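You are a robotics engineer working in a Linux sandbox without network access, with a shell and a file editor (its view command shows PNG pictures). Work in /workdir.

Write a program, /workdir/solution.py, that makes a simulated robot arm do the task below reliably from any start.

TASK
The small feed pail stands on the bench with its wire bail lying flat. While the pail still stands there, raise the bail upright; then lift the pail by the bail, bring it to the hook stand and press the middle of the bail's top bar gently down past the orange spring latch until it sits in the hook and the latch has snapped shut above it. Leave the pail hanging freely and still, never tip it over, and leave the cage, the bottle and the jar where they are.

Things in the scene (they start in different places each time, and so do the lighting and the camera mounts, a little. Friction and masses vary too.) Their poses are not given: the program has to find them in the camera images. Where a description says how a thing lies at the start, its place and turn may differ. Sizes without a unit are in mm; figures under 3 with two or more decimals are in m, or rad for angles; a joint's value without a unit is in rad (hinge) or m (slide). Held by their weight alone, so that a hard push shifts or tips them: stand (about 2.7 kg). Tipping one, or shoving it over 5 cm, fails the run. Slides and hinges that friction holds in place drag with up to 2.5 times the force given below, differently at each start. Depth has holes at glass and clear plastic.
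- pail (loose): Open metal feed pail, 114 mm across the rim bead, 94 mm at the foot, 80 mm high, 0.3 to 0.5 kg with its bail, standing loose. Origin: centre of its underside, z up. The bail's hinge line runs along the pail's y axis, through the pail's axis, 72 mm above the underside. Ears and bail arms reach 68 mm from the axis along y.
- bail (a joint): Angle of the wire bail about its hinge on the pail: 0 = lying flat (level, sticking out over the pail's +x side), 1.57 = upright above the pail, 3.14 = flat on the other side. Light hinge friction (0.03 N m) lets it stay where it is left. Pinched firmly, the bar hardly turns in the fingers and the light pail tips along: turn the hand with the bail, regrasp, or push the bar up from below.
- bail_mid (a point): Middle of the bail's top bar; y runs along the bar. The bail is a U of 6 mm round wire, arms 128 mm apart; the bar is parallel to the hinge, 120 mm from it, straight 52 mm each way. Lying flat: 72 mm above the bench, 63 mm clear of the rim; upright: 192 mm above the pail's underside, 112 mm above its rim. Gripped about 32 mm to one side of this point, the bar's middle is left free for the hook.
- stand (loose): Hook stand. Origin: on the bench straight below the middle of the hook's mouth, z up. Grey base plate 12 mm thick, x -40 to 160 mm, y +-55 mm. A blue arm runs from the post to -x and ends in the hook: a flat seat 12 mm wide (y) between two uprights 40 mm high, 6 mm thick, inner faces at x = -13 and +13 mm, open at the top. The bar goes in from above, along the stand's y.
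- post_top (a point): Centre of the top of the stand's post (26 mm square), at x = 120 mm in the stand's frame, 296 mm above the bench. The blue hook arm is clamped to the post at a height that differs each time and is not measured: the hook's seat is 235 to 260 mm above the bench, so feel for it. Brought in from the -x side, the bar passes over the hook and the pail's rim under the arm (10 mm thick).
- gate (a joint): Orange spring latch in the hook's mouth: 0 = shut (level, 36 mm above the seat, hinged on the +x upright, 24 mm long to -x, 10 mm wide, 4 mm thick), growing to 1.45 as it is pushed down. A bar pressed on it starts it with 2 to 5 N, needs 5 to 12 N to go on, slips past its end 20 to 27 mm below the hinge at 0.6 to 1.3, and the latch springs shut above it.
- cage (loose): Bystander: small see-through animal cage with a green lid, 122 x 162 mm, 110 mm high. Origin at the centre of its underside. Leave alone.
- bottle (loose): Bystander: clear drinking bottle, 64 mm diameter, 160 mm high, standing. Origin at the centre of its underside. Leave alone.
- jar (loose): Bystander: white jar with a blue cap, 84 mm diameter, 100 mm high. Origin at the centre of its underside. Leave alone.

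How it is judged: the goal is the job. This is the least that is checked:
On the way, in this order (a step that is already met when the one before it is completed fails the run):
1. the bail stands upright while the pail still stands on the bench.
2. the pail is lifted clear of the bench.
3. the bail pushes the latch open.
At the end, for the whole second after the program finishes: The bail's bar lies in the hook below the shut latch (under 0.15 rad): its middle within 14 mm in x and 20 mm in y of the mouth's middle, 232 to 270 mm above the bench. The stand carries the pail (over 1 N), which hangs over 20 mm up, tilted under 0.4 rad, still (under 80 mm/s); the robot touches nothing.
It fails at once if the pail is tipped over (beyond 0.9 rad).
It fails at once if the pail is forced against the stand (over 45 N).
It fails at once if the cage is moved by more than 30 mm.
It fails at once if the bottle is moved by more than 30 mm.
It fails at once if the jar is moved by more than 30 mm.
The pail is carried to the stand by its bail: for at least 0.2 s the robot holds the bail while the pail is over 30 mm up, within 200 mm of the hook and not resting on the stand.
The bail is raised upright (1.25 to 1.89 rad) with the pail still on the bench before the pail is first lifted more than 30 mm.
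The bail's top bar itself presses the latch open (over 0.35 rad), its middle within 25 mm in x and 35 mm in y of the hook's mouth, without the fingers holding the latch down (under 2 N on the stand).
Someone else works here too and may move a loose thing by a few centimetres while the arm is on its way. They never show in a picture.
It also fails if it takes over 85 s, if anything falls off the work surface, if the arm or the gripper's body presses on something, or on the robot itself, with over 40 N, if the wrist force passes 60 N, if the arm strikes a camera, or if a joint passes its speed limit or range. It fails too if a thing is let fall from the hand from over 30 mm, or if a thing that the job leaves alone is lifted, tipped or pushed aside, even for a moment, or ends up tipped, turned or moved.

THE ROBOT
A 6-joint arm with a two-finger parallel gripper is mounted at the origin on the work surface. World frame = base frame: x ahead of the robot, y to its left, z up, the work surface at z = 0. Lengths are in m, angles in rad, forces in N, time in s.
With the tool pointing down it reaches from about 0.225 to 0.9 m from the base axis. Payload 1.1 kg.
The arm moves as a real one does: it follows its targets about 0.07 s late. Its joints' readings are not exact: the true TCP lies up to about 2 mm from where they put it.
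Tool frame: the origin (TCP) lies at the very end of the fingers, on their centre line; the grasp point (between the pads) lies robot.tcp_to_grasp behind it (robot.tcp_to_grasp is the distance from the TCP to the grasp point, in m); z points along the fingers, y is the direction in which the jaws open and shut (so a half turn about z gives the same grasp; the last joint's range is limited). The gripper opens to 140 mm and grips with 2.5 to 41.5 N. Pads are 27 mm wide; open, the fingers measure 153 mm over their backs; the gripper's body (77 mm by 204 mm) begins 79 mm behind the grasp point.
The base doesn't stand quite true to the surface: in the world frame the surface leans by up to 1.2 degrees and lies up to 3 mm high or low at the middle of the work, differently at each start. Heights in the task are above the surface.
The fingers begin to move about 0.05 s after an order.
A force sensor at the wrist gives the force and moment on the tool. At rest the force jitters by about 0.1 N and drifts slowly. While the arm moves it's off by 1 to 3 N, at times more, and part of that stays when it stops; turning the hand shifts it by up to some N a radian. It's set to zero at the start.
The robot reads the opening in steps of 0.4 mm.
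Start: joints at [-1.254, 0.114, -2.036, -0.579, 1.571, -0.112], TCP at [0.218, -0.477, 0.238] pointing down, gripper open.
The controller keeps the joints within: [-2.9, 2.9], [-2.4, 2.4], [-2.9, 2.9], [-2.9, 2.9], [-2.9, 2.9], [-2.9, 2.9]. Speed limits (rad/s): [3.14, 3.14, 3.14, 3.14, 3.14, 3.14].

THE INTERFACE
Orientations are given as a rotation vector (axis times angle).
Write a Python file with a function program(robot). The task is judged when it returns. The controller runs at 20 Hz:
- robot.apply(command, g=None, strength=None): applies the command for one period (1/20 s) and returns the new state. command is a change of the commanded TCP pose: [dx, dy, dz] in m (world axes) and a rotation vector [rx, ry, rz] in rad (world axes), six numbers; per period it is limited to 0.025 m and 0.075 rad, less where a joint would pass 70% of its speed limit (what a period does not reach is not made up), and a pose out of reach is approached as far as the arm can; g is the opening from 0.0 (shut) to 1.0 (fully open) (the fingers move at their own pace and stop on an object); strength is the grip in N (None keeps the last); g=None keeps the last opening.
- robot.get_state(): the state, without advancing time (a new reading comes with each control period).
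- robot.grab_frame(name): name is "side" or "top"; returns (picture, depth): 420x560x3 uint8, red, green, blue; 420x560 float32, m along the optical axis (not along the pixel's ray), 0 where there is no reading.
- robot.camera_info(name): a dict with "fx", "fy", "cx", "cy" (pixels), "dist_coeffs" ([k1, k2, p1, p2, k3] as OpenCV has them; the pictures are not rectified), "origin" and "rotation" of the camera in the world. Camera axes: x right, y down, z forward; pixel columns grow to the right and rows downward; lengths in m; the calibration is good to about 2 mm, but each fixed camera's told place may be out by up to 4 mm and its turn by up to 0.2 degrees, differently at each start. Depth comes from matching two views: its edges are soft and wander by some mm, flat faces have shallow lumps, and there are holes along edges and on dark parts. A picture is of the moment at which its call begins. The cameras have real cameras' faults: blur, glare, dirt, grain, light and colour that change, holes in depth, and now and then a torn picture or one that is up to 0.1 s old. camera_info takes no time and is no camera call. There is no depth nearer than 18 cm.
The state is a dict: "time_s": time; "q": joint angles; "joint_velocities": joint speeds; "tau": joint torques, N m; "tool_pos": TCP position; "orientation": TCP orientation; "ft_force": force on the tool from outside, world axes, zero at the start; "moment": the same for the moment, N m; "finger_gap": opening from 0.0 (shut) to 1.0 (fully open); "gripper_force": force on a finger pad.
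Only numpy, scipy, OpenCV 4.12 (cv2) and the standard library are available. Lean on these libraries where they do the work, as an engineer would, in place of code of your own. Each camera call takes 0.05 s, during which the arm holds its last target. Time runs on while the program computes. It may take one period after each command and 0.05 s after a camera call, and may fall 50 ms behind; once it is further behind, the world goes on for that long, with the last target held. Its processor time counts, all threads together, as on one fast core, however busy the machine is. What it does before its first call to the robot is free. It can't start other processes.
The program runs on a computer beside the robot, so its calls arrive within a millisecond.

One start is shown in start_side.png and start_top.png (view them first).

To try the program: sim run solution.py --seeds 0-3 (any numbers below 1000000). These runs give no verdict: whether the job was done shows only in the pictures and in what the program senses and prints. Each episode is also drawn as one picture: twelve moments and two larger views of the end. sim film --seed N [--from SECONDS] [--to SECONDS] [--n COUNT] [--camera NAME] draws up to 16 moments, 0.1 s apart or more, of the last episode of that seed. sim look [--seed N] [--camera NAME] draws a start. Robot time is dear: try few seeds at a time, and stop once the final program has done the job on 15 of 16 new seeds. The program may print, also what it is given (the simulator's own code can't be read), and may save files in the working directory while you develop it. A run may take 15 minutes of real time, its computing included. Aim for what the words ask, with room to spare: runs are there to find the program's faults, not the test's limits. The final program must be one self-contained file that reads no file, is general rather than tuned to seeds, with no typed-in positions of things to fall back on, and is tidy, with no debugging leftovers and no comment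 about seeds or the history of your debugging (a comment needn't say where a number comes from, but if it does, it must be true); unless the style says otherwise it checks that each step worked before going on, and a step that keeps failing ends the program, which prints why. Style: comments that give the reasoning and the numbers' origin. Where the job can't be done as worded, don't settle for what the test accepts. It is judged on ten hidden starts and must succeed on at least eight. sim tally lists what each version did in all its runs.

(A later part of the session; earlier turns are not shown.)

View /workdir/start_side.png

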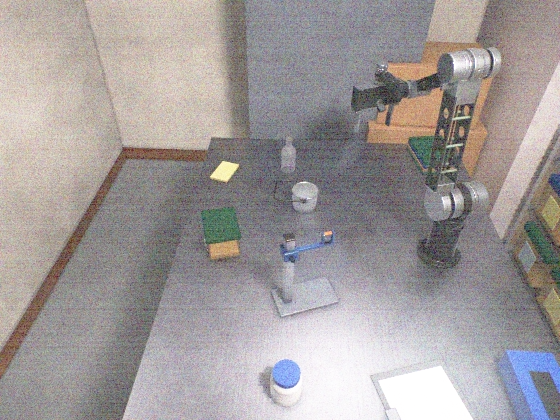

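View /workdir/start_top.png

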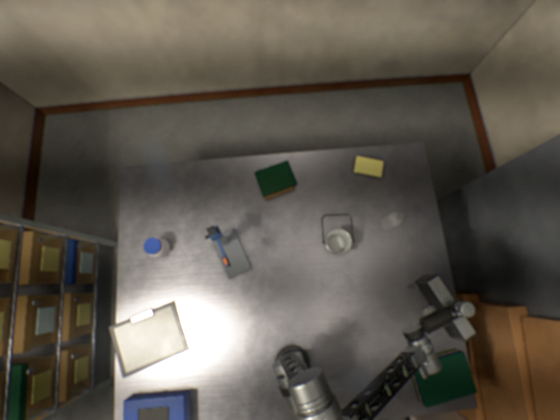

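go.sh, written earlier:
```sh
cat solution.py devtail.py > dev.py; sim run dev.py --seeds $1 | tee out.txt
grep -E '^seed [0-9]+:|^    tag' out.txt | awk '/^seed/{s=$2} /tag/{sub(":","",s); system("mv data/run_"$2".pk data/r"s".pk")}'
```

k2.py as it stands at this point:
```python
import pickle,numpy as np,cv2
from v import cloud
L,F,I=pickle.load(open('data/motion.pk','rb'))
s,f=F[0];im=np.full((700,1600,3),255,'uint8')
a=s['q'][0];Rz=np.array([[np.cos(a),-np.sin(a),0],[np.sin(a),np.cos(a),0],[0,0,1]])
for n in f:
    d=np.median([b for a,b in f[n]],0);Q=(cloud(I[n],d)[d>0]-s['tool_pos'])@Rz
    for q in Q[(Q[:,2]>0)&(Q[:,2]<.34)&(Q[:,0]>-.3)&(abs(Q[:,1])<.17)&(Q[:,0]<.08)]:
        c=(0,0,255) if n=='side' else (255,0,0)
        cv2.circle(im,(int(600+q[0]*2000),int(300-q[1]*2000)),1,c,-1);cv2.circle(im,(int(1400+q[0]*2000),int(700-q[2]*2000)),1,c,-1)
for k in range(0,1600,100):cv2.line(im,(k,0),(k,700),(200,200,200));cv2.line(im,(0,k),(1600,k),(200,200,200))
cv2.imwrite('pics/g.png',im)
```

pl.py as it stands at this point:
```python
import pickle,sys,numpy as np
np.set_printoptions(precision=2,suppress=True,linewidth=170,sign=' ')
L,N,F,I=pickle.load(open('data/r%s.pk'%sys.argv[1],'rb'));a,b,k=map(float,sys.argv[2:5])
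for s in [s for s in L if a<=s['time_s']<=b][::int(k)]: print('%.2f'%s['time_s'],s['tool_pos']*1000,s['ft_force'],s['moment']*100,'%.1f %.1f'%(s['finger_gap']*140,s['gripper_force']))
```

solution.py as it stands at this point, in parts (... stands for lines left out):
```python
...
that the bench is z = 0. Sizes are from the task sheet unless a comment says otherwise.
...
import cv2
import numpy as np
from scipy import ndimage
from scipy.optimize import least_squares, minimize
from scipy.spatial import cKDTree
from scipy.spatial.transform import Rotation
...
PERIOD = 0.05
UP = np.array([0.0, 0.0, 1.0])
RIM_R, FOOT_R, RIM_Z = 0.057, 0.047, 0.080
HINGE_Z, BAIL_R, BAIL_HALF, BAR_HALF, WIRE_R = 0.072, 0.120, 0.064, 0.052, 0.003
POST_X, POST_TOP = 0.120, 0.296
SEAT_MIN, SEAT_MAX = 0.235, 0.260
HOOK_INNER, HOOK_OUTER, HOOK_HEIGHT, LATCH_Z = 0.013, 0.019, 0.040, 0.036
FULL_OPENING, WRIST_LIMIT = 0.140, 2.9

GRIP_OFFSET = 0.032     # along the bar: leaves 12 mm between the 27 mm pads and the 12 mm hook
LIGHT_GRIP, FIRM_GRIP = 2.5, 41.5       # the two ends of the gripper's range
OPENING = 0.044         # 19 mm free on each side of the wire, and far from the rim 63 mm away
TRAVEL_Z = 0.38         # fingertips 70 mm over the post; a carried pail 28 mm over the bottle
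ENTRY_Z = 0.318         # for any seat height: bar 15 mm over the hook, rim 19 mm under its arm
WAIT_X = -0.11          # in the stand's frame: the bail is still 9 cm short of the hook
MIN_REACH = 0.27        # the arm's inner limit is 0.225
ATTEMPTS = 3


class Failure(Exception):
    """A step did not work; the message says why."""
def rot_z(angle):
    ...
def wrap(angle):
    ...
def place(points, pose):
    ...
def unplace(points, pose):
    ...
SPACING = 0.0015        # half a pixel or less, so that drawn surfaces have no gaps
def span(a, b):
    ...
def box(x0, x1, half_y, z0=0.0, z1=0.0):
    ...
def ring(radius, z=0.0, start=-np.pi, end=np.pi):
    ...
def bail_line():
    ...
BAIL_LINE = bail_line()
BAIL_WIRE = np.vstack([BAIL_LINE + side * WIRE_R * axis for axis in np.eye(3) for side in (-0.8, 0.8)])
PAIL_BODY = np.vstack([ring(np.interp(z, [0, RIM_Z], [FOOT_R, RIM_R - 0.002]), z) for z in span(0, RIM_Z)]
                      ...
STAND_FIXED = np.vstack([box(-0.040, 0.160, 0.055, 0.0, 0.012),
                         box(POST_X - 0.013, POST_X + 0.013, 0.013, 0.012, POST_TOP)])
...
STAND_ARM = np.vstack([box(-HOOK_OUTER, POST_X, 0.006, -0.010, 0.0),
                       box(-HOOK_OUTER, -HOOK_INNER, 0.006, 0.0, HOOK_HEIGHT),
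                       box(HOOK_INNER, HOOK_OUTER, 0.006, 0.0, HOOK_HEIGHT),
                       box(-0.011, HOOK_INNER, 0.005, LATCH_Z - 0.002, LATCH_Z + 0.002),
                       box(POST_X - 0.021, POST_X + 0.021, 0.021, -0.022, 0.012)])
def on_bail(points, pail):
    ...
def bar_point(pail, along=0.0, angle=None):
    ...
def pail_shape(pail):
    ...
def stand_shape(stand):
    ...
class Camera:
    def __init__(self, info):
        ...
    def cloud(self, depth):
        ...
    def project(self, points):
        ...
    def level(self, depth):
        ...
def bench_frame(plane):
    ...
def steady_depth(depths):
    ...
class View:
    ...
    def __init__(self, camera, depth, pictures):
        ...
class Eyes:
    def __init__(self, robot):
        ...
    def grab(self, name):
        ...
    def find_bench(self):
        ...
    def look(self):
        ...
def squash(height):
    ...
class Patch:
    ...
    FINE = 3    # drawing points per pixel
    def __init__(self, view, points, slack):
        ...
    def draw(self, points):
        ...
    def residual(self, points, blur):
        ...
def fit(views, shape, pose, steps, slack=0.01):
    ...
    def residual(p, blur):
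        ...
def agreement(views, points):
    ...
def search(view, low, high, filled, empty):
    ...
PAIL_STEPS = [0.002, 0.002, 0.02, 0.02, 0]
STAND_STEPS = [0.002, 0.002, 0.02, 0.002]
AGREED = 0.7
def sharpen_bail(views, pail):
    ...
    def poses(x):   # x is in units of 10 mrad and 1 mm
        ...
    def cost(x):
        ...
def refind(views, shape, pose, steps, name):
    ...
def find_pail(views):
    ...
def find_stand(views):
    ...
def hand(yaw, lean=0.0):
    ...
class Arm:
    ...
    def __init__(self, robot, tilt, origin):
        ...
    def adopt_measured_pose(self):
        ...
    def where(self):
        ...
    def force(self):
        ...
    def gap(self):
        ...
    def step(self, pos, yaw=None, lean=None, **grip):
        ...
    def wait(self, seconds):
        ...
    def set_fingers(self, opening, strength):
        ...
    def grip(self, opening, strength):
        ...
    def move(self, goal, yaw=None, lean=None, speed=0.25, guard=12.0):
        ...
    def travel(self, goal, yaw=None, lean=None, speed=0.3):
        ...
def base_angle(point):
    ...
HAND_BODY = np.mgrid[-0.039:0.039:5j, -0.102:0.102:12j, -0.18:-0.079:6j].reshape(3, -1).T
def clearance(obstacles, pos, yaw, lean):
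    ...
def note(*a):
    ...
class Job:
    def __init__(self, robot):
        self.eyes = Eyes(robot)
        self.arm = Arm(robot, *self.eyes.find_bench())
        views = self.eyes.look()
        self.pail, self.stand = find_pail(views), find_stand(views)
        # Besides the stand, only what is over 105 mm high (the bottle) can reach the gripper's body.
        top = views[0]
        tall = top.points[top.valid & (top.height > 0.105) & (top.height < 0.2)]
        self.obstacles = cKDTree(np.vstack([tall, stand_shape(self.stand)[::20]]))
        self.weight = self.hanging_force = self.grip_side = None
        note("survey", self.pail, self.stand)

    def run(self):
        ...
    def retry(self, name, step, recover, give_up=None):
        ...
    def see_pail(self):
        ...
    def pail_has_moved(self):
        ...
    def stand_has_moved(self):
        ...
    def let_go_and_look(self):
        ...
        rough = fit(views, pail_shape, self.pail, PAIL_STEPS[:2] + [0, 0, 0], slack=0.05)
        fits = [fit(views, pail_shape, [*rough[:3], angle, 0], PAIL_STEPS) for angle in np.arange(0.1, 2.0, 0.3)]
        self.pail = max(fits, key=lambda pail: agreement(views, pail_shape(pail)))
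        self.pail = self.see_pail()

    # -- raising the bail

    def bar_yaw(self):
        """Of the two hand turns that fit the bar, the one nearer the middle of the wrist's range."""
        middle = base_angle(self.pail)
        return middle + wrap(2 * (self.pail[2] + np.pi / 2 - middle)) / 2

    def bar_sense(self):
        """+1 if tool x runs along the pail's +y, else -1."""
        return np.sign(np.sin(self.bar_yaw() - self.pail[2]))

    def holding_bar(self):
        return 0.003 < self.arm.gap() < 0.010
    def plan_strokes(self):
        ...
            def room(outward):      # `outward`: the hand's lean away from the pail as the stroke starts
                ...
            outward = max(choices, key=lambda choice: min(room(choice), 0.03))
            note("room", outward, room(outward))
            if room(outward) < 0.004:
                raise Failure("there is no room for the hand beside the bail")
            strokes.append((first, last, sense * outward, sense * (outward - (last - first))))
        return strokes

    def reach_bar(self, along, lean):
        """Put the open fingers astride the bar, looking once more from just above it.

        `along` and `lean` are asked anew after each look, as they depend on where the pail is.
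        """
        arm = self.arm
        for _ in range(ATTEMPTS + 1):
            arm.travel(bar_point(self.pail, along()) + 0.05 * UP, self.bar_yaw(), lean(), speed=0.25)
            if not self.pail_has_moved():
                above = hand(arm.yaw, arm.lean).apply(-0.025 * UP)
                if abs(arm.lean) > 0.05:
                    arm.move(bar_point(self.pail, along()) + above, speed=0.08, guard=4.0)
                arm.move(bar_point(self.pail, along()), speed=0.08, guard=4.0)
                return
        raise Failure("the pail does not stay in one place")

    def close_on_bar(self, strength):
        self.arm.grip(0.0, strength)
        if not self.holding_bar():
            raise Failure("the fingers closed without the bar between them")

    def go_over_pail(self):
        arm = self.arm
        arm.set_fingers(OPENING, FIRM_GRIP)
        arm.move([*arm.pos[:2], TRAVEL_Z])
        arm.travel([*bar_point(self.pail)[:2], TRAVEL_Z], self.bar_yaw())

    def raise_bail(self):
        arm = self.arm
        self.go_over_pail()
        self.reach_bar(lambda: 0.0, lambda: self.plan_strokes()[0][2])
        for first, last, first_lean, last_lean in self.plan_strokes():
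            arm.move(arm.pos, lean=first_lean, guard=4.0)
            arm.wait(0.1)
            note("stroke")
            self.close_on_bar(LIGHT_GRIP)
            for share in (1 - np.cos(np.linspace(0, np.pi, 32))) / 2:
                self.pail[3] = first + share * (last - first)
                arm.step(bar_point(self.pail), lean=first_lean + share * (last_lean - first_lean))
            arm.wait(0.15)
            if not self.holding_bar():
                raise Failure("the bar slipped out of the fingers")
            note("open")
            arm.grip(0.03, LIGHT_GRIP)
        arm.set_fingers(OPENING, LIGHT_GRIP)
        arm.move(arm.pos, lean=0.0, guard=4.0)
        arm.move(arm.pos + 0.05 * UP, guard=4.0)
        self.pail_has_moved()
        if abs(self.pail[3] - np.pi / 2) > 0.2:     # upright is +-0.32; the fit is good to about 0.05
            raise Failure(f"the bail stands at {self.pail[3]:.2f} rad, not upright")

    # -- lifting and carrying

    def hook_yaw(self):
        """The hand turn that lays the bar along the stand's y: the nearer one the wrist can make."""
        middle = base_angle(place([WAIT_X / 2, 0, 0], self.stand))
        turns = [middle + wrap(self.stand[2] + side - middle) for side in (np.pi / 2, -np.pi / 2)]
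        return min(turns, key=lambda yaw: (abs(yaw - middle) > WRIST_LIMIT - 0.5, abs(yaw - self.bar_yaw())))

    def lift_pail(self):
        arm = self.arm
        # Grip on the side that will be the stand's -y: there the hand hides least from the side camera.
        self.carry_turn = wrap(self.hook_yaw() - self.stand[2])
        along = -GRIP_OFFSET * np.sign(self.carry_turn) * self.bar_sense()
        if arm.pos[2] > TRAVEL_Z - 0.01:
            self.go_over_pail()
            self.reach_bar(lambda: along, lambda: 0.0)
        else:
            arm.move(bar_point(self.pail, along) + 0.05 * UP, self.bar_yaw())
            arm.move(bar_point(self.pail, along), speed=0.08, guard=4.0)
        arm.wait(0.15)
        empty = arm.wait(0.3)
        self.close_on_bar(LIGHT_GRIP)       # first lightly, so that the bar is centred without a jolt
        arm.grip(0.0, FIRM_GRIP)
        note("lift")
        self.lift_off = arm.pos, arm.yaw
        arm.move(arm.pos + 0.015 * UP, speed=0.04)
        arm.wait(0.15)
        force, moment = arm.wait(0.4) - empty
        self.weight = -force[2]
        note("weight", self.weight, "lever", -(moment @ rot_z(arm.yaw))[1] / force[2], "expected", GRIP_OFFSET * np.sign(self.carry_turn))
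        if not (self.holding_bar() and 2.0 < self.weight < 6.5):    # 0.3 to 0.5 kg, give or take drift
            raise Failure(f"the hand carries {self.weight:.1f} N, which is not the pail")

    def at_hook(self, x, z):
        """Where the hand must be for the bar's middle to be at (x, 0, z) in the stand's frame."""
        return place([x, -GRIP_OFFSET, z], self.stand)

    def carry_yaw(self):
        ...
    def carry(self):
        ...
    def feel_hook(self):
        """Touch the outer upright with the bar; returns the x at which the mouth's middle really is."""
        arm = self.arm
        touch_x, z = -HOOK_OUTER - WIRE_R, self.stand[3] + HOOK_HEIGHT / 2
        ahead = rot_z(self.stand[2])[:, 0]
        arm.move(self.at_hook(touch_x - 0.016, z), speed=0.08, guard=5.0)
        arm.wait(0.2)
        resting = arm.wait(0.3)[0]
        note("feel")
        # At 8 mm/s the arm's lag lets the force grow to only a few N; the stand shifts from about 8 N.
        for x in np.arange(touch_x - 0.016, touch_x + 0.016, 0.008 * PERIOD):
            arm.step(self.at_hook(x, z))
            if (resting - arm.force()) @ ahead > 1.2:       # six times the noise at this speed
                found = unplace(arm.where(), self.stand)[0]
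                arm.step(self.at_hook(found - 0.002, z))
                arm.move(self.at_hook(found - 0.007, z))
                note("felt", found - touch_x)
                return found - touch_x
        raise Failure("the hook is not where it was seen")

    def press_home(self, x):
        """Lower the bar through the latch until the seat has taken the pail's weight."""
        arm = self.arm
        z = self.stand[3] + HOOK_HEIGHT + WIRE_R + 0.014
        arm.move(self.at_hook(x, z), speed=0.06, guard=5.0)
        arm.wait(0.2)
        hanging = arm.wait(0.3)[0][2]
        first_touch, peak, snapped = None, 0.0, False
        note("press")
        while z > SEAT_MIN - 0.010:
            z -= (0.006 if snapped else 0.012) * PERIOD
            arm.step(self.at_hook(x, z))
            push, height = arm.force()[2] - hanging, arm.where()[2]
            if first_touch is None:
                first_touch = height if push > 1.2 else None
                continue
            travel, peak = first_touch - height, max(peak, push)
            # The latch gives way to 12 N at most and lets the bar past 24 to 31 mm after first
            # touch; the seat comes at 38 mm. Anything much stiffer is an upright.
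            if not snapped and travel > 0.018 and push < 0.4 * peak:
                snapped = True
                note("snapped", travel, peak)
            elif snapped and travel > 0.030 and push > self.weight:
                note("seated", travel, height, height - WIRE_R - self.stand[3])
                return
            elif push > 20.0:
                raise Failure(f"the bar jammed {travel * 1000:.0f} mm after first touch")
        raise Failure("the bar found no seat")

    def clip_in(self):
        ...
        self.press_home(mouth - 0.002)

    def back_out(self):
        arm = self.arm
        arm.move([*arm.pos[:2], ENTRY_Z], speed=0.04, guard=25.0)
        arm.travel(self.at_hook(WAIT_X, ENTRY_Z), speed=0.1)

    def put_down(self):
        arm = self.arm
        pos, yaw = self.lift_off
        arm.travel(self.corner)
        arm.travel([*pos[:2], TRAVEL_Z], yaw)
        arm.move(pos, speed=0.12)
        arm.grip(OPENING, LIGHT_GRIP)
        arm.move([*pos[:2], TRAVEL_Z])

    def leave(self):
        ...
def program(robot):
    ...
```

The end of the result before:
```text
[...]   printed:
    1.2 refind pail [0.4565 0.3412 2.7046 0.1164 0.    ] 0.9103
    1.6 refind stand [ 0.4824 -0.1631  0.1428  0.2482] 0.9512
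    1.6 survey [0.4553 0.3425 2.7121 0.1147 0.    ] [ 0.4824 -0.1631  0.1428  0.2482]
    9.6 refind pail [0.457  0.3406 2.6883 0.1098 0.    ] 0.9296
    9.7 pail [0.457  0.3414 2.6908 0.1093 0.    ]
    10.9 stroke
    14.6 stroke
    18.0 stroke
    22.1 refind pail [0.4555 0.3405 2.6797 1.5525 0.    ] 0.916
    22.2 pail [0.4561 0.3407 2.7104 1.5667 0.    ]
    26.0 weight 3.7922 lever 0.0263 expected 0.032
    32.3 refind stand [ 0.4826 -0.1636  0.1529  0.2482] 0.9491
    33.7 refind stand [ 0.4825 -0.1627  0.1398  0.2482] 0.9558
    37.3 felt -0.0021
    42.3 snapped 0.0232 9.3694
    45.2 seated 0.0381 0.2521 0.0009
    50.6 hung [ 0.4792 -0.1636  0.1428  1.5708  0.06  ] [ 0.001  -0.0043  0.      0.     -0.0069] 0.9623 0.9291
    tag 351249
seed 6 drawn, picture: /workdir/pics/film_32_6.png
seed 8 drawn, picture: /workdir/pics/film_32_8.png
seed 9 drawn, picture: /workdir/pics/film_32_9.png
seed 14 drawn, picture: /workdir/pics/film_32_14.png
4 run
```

```bash
cd /workdir; python3 - <<'E'
import pickle,numpy as np,cv2
from scipy.spatial.transform import Rotation as R
from scipy.optimize import least_squares
im=np.full((1600,1900,3),255,'uint8');A=[]
for k,s in enumerate((6,8,9,14)):
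    L,N,F,I=pickle.load(open('data/r%d.pk'%s,'rb'));A+=L[::10]
    t=np.array([x['time_s'] for x in L]);f=np.array([x['ft_force'] for x in L]);y0=220+400*k
    for g in range(-6,9,2):cv2.line(im,(0,y0-g*25),(1900,y0-g*25),(220,220,220) if g else (100,100,100))
    for j,c in enumerate([(0,0,255),(0,160,0),(255,0,0)]):cv2.polylines(im,[np.c_[(t-6)*42,y0-f[:,j]*25].astype('int32')],False,c)
    for tt,a in N:
        if a[0] not in('room','refind','pail'):cv2.putText(im,a[0],(int((tt-6)*42),y0+150),0,.45,(0,0,0));cv2.line(im,(int((tt-6)*42),y0+135),(int((tt-6)*42),y0-100),(200,200,200))
cv2.imwrite('pics/g.png',im)
q=np.array([x['q'] for x in A]);p=np.array([x['tool_pos'] for x in A]);z=R.from_rotvec([x['orientation'] for x in A]).apply([0,0,1])
def fk(w):
    a=q[:,1];b=a-q[:,2];c=b+q[:,3]
    r=w[0]*np.sin(a)+w[1]*np.sin(b)+w[2]*np.sin(c);h=w[3]+w[0]*np.cos(a)+w[1]*np.cos(b)+w[2]*np.cos(c)
    return np.c_[r*np.cos(q[:,0])-w[4]*np.sin(q[:,0]),r*np.sin(q[:,0])+w[4]*np.cos(q[:,0]),h]+w[5]*z
r=least_squares(lambda w:(fk(w)-p).ravel(),[.4,.4,.15,.25,.06,.23]);print(r.x,abs(r.fun).max(),q.min(0),q.max(0))
E
```

View /workdir/pics/g.png

```text
[0.43675 0.38019 0.15383 0.2455  0.05868 0.23301] 1.7328138923744518e-11 [-1.25515307 -0.62696642 -2.36374165 -1.61009345  1.15081772 -2.35726248] [ 0.80014833  0.58888497 -1.27678085 -0.01246803  1.95698446  1.82649239]
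```

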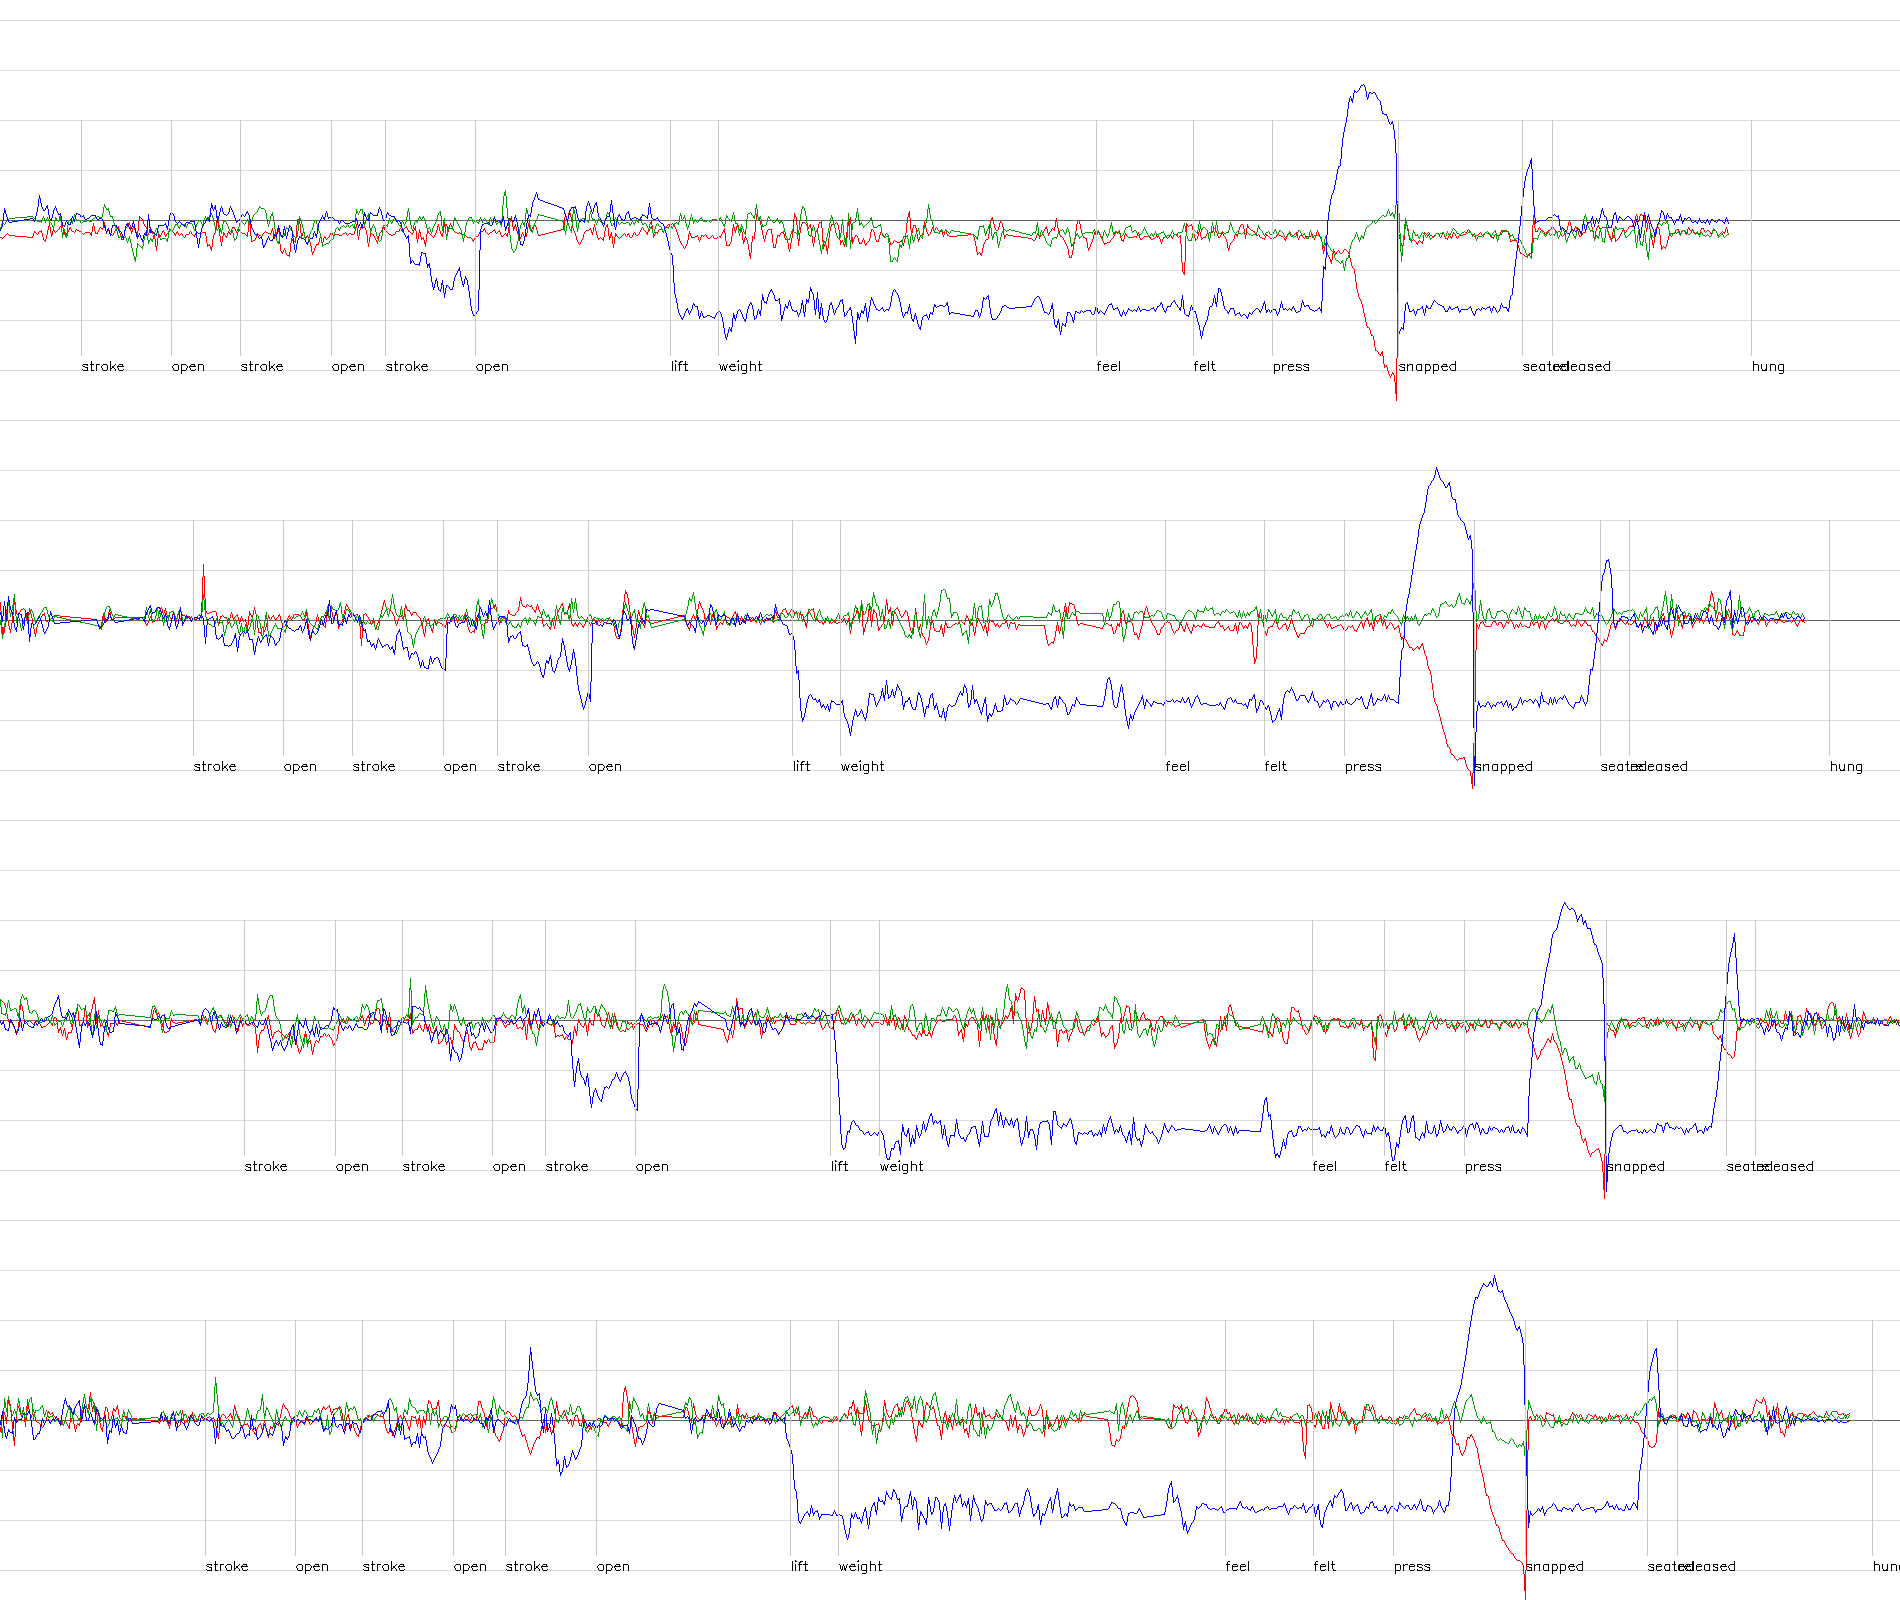

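```bash
cd /workdir; python3 - <<'E'
s=open('solution.py').read()
def rep(a,b):
    global s
    assert s.count(a)==1,a
    s=s.replace(a,b)
def between(a,b,new):
    global s
    i=s.index(a);j=s.index(b,i);s=s[:i]+new+s[j:]
rep("GRIP_OFFSET = 0.032     # along the bar: leaves 12 mm between the 27 mm pads and the 12 mm hook",
    "GRIP_OFFSET = 0.034     # along the bar: the 27 mm pads are on its straight part, 14 mm from the hook")
rep("        self.weight = self.hanging_force = self.grip_side = None\n",
"""        self.grip_yaw = self.carry_turn = None      # the hand's turn at the pail, and from the stand's x
        self.lift_off = self.corner = None          # way points, kept for the way back
        self.weight = self.hanging = None           # the pail's weight; the force z with it hanging free
        self.hand_y = -GRIP_OFFSET                  # the hand's place beside the hook
""")
between("    def bar_yaw(self):","    def bar_sense",'''    def bar_yaw(self):
        """Of the two hand turns that fit the bar, the one nearer to `grip_yaw`."""
        return self.grip_yaw + wrap(2 * (self.pail[2] + np.pi / 2 - self.grip_yaw)) / 2

''')
between("    def reach_bar(","    def close_on_bar",'''    def reach_bar(self, along, lean):
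        """Put the open fingers astride the bar, looking once more from just above it."""
        arm = self.arm
        for _ in range(ATTEMPTS + 1):
            arm.travel(bar_point(self.pail, along) + hand(self.bar_yaw(), lean).apply(-HOVER * UP),
                       self.bar_yaw(), lean, speed=0.25)
            if not self.pail_has_moved():
                arm.move(bar_point(self.pail, along), speed=0.08, guard=4.0)
                return
        raise Failure("the pail does not stay in one place")

''')
rep("WAIT_X = -0.11 ","HOVER = 0.05            # over the bar: the fingers clear it, and the side camera sees under the hand\nWAIT_X = -0.11 ")
between("    def go_over_pail(self):","        arm.set_fingers(OPENING, LIGHT_GRIP)\n        arm.move(arm.pos, lean=0.0",'''    def go_over_pail(self):
        arm = self.arm
        arm.set_fingers(OPENING, FIRM_GRIP)
        arm.move([*arm.pos[:2], TRAVEL_Z])
        arm.travel([*self.pail[:2], TRAVEL_Z], self.bar_yaw())

    def stroke(self, first, last, first_lean, last_lean):
        """Pinch the bar, swing it about the hinge and let go.

        The hinge is known to only a few mm, enough to lift or drag the pail. So the hand yields
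        along the bail's arms, the one stiff direction, and keeps up to 0.8 N on the bench.
        """
        arm = self.arm
        arm.move(arm.pos, lean=first_lean, guard=4.0)
        arm.wait(0.1)
        empty = arm.wait(0.2)[0]
        note("stroke")
        self.close_on_bar(LIGHT_GRIP)
        give = arm.pos - bar_point(self.pail)
        for share in np.r_[(1 - np.cos(np.linspace(0, np.pi, 36))) / 2, np.ones(4)]:
            self.pail[3] = first + share * (last - first)
            outwards = (bar_point(self.pail) - on_bail([0, 0, 0], self.pail)) / BAIL_R
            push = (arm.force() - empty) @ outwards
            if abs(push) > 10.0:
                raise Failure("the bail does not swing freely")
            # 0.1 mm per N and period: calm against the arm's lag and about 3 N/mm (measured).
            give += 0.0001 * (push - 0.8 * outwards[2]) * outwards
            arm.step(bar_point(self.pail) + give, lean=first_lean + share * (last_lean - first_lean))
        if not self.holding_bar():
            raise Failure("the bar slipped out of the fingers")
        note("open", give)
        arm.grip(0.03, LIGHT_GRIP)

    def raise_bail(self):
        arm = self.arm
        self.grip_yaw = base_angle(self.pail)       # the middle of the last joint's range
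        self.grip_yaw = self.bar_yaw()
        self.go_over_pail()
        self.reach_bar(0.0, self.plan_strokes()[0][2])
        for stroke in self.plan_strokes():          # planned anew, as the pail may have been moved
            self.stroke(*stroke)
''')
rep("arm.move(arm.pos + 0.05 * UP, guard=4.0)","arm.move(arm.pos + HOVER * UP, guard=4.0)")
rep("self.reach_bar(lambda: along, lambda: 0.0)","self.reach_bar(along, 0.0)")
rep("bar_point(self.pail, along) + 0.05 * UP, self.bar_yaw())","bar_point(self.pail, along) + HOVER * UP, self.bar_yaw())")
rep("WRIST_LIMIT - 0.5","WRIST_LIMIT - 0.7")
rep("place([x, -GRIP_OFFSET, z], self.stand)","place([x, self.hand_y, z], self.stand)")
rep('''        if not self.holding_bar():
            raise Failure("the pail was lost''','''        self.hanging = arm.wait(0.2)[0][2]
        if not self.holding_bar():
            raise Failure("the pail was lost''')
rep('''                found = unplace(arm.where(), self.stand)[0]
''','''                found = unplace(arm.where(), self.stand)[0]
                if (resting - arm.wait(0.1)[0]) @ ahead < 0.8:
                    continue                                # a real touch would have lasted
''')
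between("        hanging = arm.wait(0.3)[0][2]\n        first_touch","    def put_down",'''        self.hanging = arm.wait(0.3)[0][2]
        touched_at, peak, snapped = z, 0.0, False
        note("press")
        while z > SEAT_MIN - 0.010:
            z -= (0.007 if snapped else 0.012) * PERIOD
            arm.step(self.at_hook(x, z))
            push, height = arm.force()[2] - self.hanging, arm.where()[2]
            peak = max(peak, push)
            if peak < 3.5 and push < 1.2:       # the latch starts with 2 N or more and goes on to 5
                touched_at = height
            travel = touched_at - height
            # The latch yields to 12 N at most and lets the bar past some 20 mm after first touch,
            # when the force falls away: it has sprung shut. The seat follows at 38 mm.
            if not snapped and travel > 0.015 and peak >= 3.5 and push < 0.4 * peak:
                snapped = True
                note("snapped", travel, peak)
            elif snapped and travel > 0.030 and push > self.weight:
                note("seated", travel, height, height - WIRE_R - self.stand[3])
                return
            elif push > 18.0:
                self.hand_y -= 0.004            # in case it was a finger that met the hook
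                raise Failure(f"the bar jammed {travel * 1000:.0f} mm after first touch")
        raise Failure("the bar found no seat")

    def clip_in(self):
        arm = self.arm
        for x in (WAIT_X, -0.06):       # the second look is as late as a shifted stand leaves room for
            for _ in range(ATTEMPTS):
                arm.travel(self.at_hook(x, ENTRY_Z), self.carry_yaw(), speed=0.12)
                if not self.stand_has_moved():
                    break
        mouth = self.feel_hook()
        arm.move([*arm.pos[:2], self.stand[3] + OVER_HOOK], speed=0.1, guard=5.0)
        # 4 mm towards the latch's free end: more leverage, and still 6 mm from the upright.
        self.press_home(mouth - 0.004)

    def back_out(self):
        """Straight up and back, unless the bar is caught: pulling on would tip the stand."""
        arm = self.arm
        for z in np.arange(arm.pos[2], ENTRY_Z, 0.025 * PERIOD):
            arm.step([*arm.pos[:2], z])
            if arm.force()[2] < self.hanging - 5.0:
                arm.move(arm.pos - 0.006 * UP)
                raise Failure("the bar is caught in the hook")
        arm.travel(place([WAIT_X, unplace(arm.pos, self.stand)[1], ENTRY_Z], self.stand), speed=0.1)

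''')
rep("z = self.stand[3] + HOOK_HEIGHT + WIRE_R + 0.014","z = self.stand[3] + OVER_HOOK")
rep("HOVER = 0.05 ","OVER_HOOK = 0.058       # bar over the seat as seen (good to 5 mm): 15 mm clear of the uprights\nHOVER = 0.05 ")
rep('''        arm.move(self.at_hook(touch_x - 0.016, z), speed=0.08, guard=5.0)''','''        arm.move(self.at_hook(touch_x - 0.025, z), speed=0.12, guard=5.0)
        arm.move(self.at_hook(touch_x - 0.016, z), speed=0.03, guard=3.0)''')
open('solution.py','w').write(s)
E
cat > swing.py <<'E'

def _leave(self):
    arm=self.arm
    arm.move(arm.pos,lean=0.12);arm.wait(.3)
    bar = place([unplace(arm.where(), self.stand)[0], 0, arm.where()[2]], self.stand)
    arm.grip(0.04, LIGHT_GRIP)
    fr=[]
    for i in range(70):
        fr.append((self.arm.robot.get_state()['time_s'],self.arm.robot.grab_frame('side')));self.arm.robot.apply(np.zeros(6))
    hung = np.array([*bar[:2], self.stand[2], np.pi / 2, bar[2] - HINGE_Z - BAIL_R])
    both = lambda pail: np.vstack([pail_shape(pail), stand_shape(self.stand)])
    o=[]
    for t,(p,d) in fr:
        o.append(fit([View(self.eyes.cameras['side'],d,[p])],both,hung,[.002,0,0,0,0],slack=.02)[0]-hung[0])
    print('swing dt',fr[1][0]-fr[0][0],np.round(np.array(o)*1000).astype(int))
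Job.leave=_leave
E
cp devtail.py devtail0.py; cat swing.py >> devtail.py; bash go.sh 6,8 | grep -v -E ' (room|refind|released|press|lift|feel)( |$)'; cp devtail0.py devtail.py
cat > fp.py <<'E'
import pickle,numpy as np,cv2,sys
S=sys.argv[1:];im=np.full((300*len(S),1900,3),255,'uint8')
for k,s in enumerate(S):
    L,N,F,I=pickle.load(open('data/r%s.pk'%s,'rb'))
    t=np.array([x['time_s'] for x in L]);f=np.array([x['ft_force'] for x in L]);y0=150+300*k
    for g in range(-6,7,2):cv2.line(im,(0,y0-g*20),(1900,y0-g*20),(220,220,220) if g else (100,100,100))
    for j,c in enumerate([(0,0,255),(0,160,0),(255,0,0)]):cv2.polylines(im,[np.c_[(t-6)*40,y0-f[:,j]*20].astype('int32')],False,c)
    for tt,a in N:
        if a[0] not in('room','refind','pail'):cv2.putText(im,a[0],(int((tt-6)*40),y0+140),0,.45,(0,0,0));cv2.line(im,(int((tt-6)*40),y0+125),(int((tt-6)*40),y0-100),(200,200,200))
cv2.imwrite('pics/g.png',im)
E
python3 fp.py 6 8
```

View /workdir/pics/g.png

```text
seed 6: ran (57.61 s, 4.76 s of it while the program computed)
  peaks (forces smoothed over 0.04 s; joint_speed as a share of its limit): {'wrist_N': 7.28, 'joint_speed': 0.4}
  printed:
    1.4 survey [ 0.5167 -0.1863 -1.4165  0.0381  0.    ] [ 0.5101  0.3203 -0.1195  0.2381]
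    7.5 pail [ 0.5186 -0.1906 -1.4133  0.0185  0.    ]
    8.9 stroke
    11.3 open [ 0.     -0.0003  0.0001]
    13.1 stroke
    15.5 open [-0.0001  0.0003 -0.0003]
    17.0 stroke
    19.4 open [-0.0001  0.0006 -0.0003]
    21.4 pail [ 0.5189 -0.1887 -1.387   1.5627  0.    ]
    25.2 weight 3.8104 lever 0.0322 expected 0.034
    37.2 felt -0.0004
    42.1 snapped 0.0253 7.7794
    44.6 seated 0.0393 0.2433 0.0022
    swing dt 0.10000000000000142 [-3 -7 -5  0  6  9  9  6 -1 -5 -7 -2  3  9 10  7  0 -5 -7 -3  2  8 11  8  2 -4 -6 -4  0  7 10  9  4 -2 -7 -5 -1  5  8 10  6 -1 -5 -6 -2  4  8 10  6  0 -4 -7 -3  3  7  9
      7  2 -3 -6 -4  1  6  8  7  4 -2 -4 -4 -2]
    tag 388706
seed 8: ran (57.35 s, 4.95 s of it while the program computed)
  peaks (forces smoothed over 0.04 s; joint_speed as a share of its limit): {'wrist_N': 7.14, 'joint_speed': 0.5}; upsets: ['pail was moved 16 mm at 6.1 s']
  printed:
    1.4 survey [ 0.4501 -0.1455  0.4251  0.0108  0.    ] [ 0.5463  0.1436 -0.1084  0.2442]
    7.5 pail [ 0.4576 -0.1333  0.4241  0.009   0.    ]
    8.5 pail [ 0.4582 -0.1318  0.426   0.0334  0.    ]
    10.0 stroke
    12.4 open [-0.0011 -0.0005 -0.0005]
    14.3 stroke
    16.7 open [-0.0027 -0.0012 -0.0024]
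    18.2 stroke
    20.6 open [-0.0035 -0.0016 -0.0029]
    22.9 pail [ 0.4491 -0.1335  0.4146  1.5656  0.    ]
    26.6 weight 3.4813 lever -0.0309 expected -0.034
    37.2 felt 0.0001
    42.2 snapped 0.0236 7.8117
    44.7 seated 0.0388 0.2481 0.0009
    swing dt 0.09999999999999432 [  2   8   9   6  -2 -11 -12  -9   0   6   9   7   0  -8 -12 -11  -3   4   7   7   0  -5 -10 -11  -5   3   8   8   3  -5 -10 -12  -7   0   7   7   5  -3 -10 -11  -8   0
       6   7   6  -1  -8 -10  -9  -3   4   6   6   1  -6 -11 -10  -4   2   6   8   3  -4  -9 -10  -6   0   7   7   4]
    tag 373101
seed 6 drawn, picture: /workdir/pics/film_34_6.png
seed 8 drawn, picture: /workdir/pics/film_34_8.png
2 run
```

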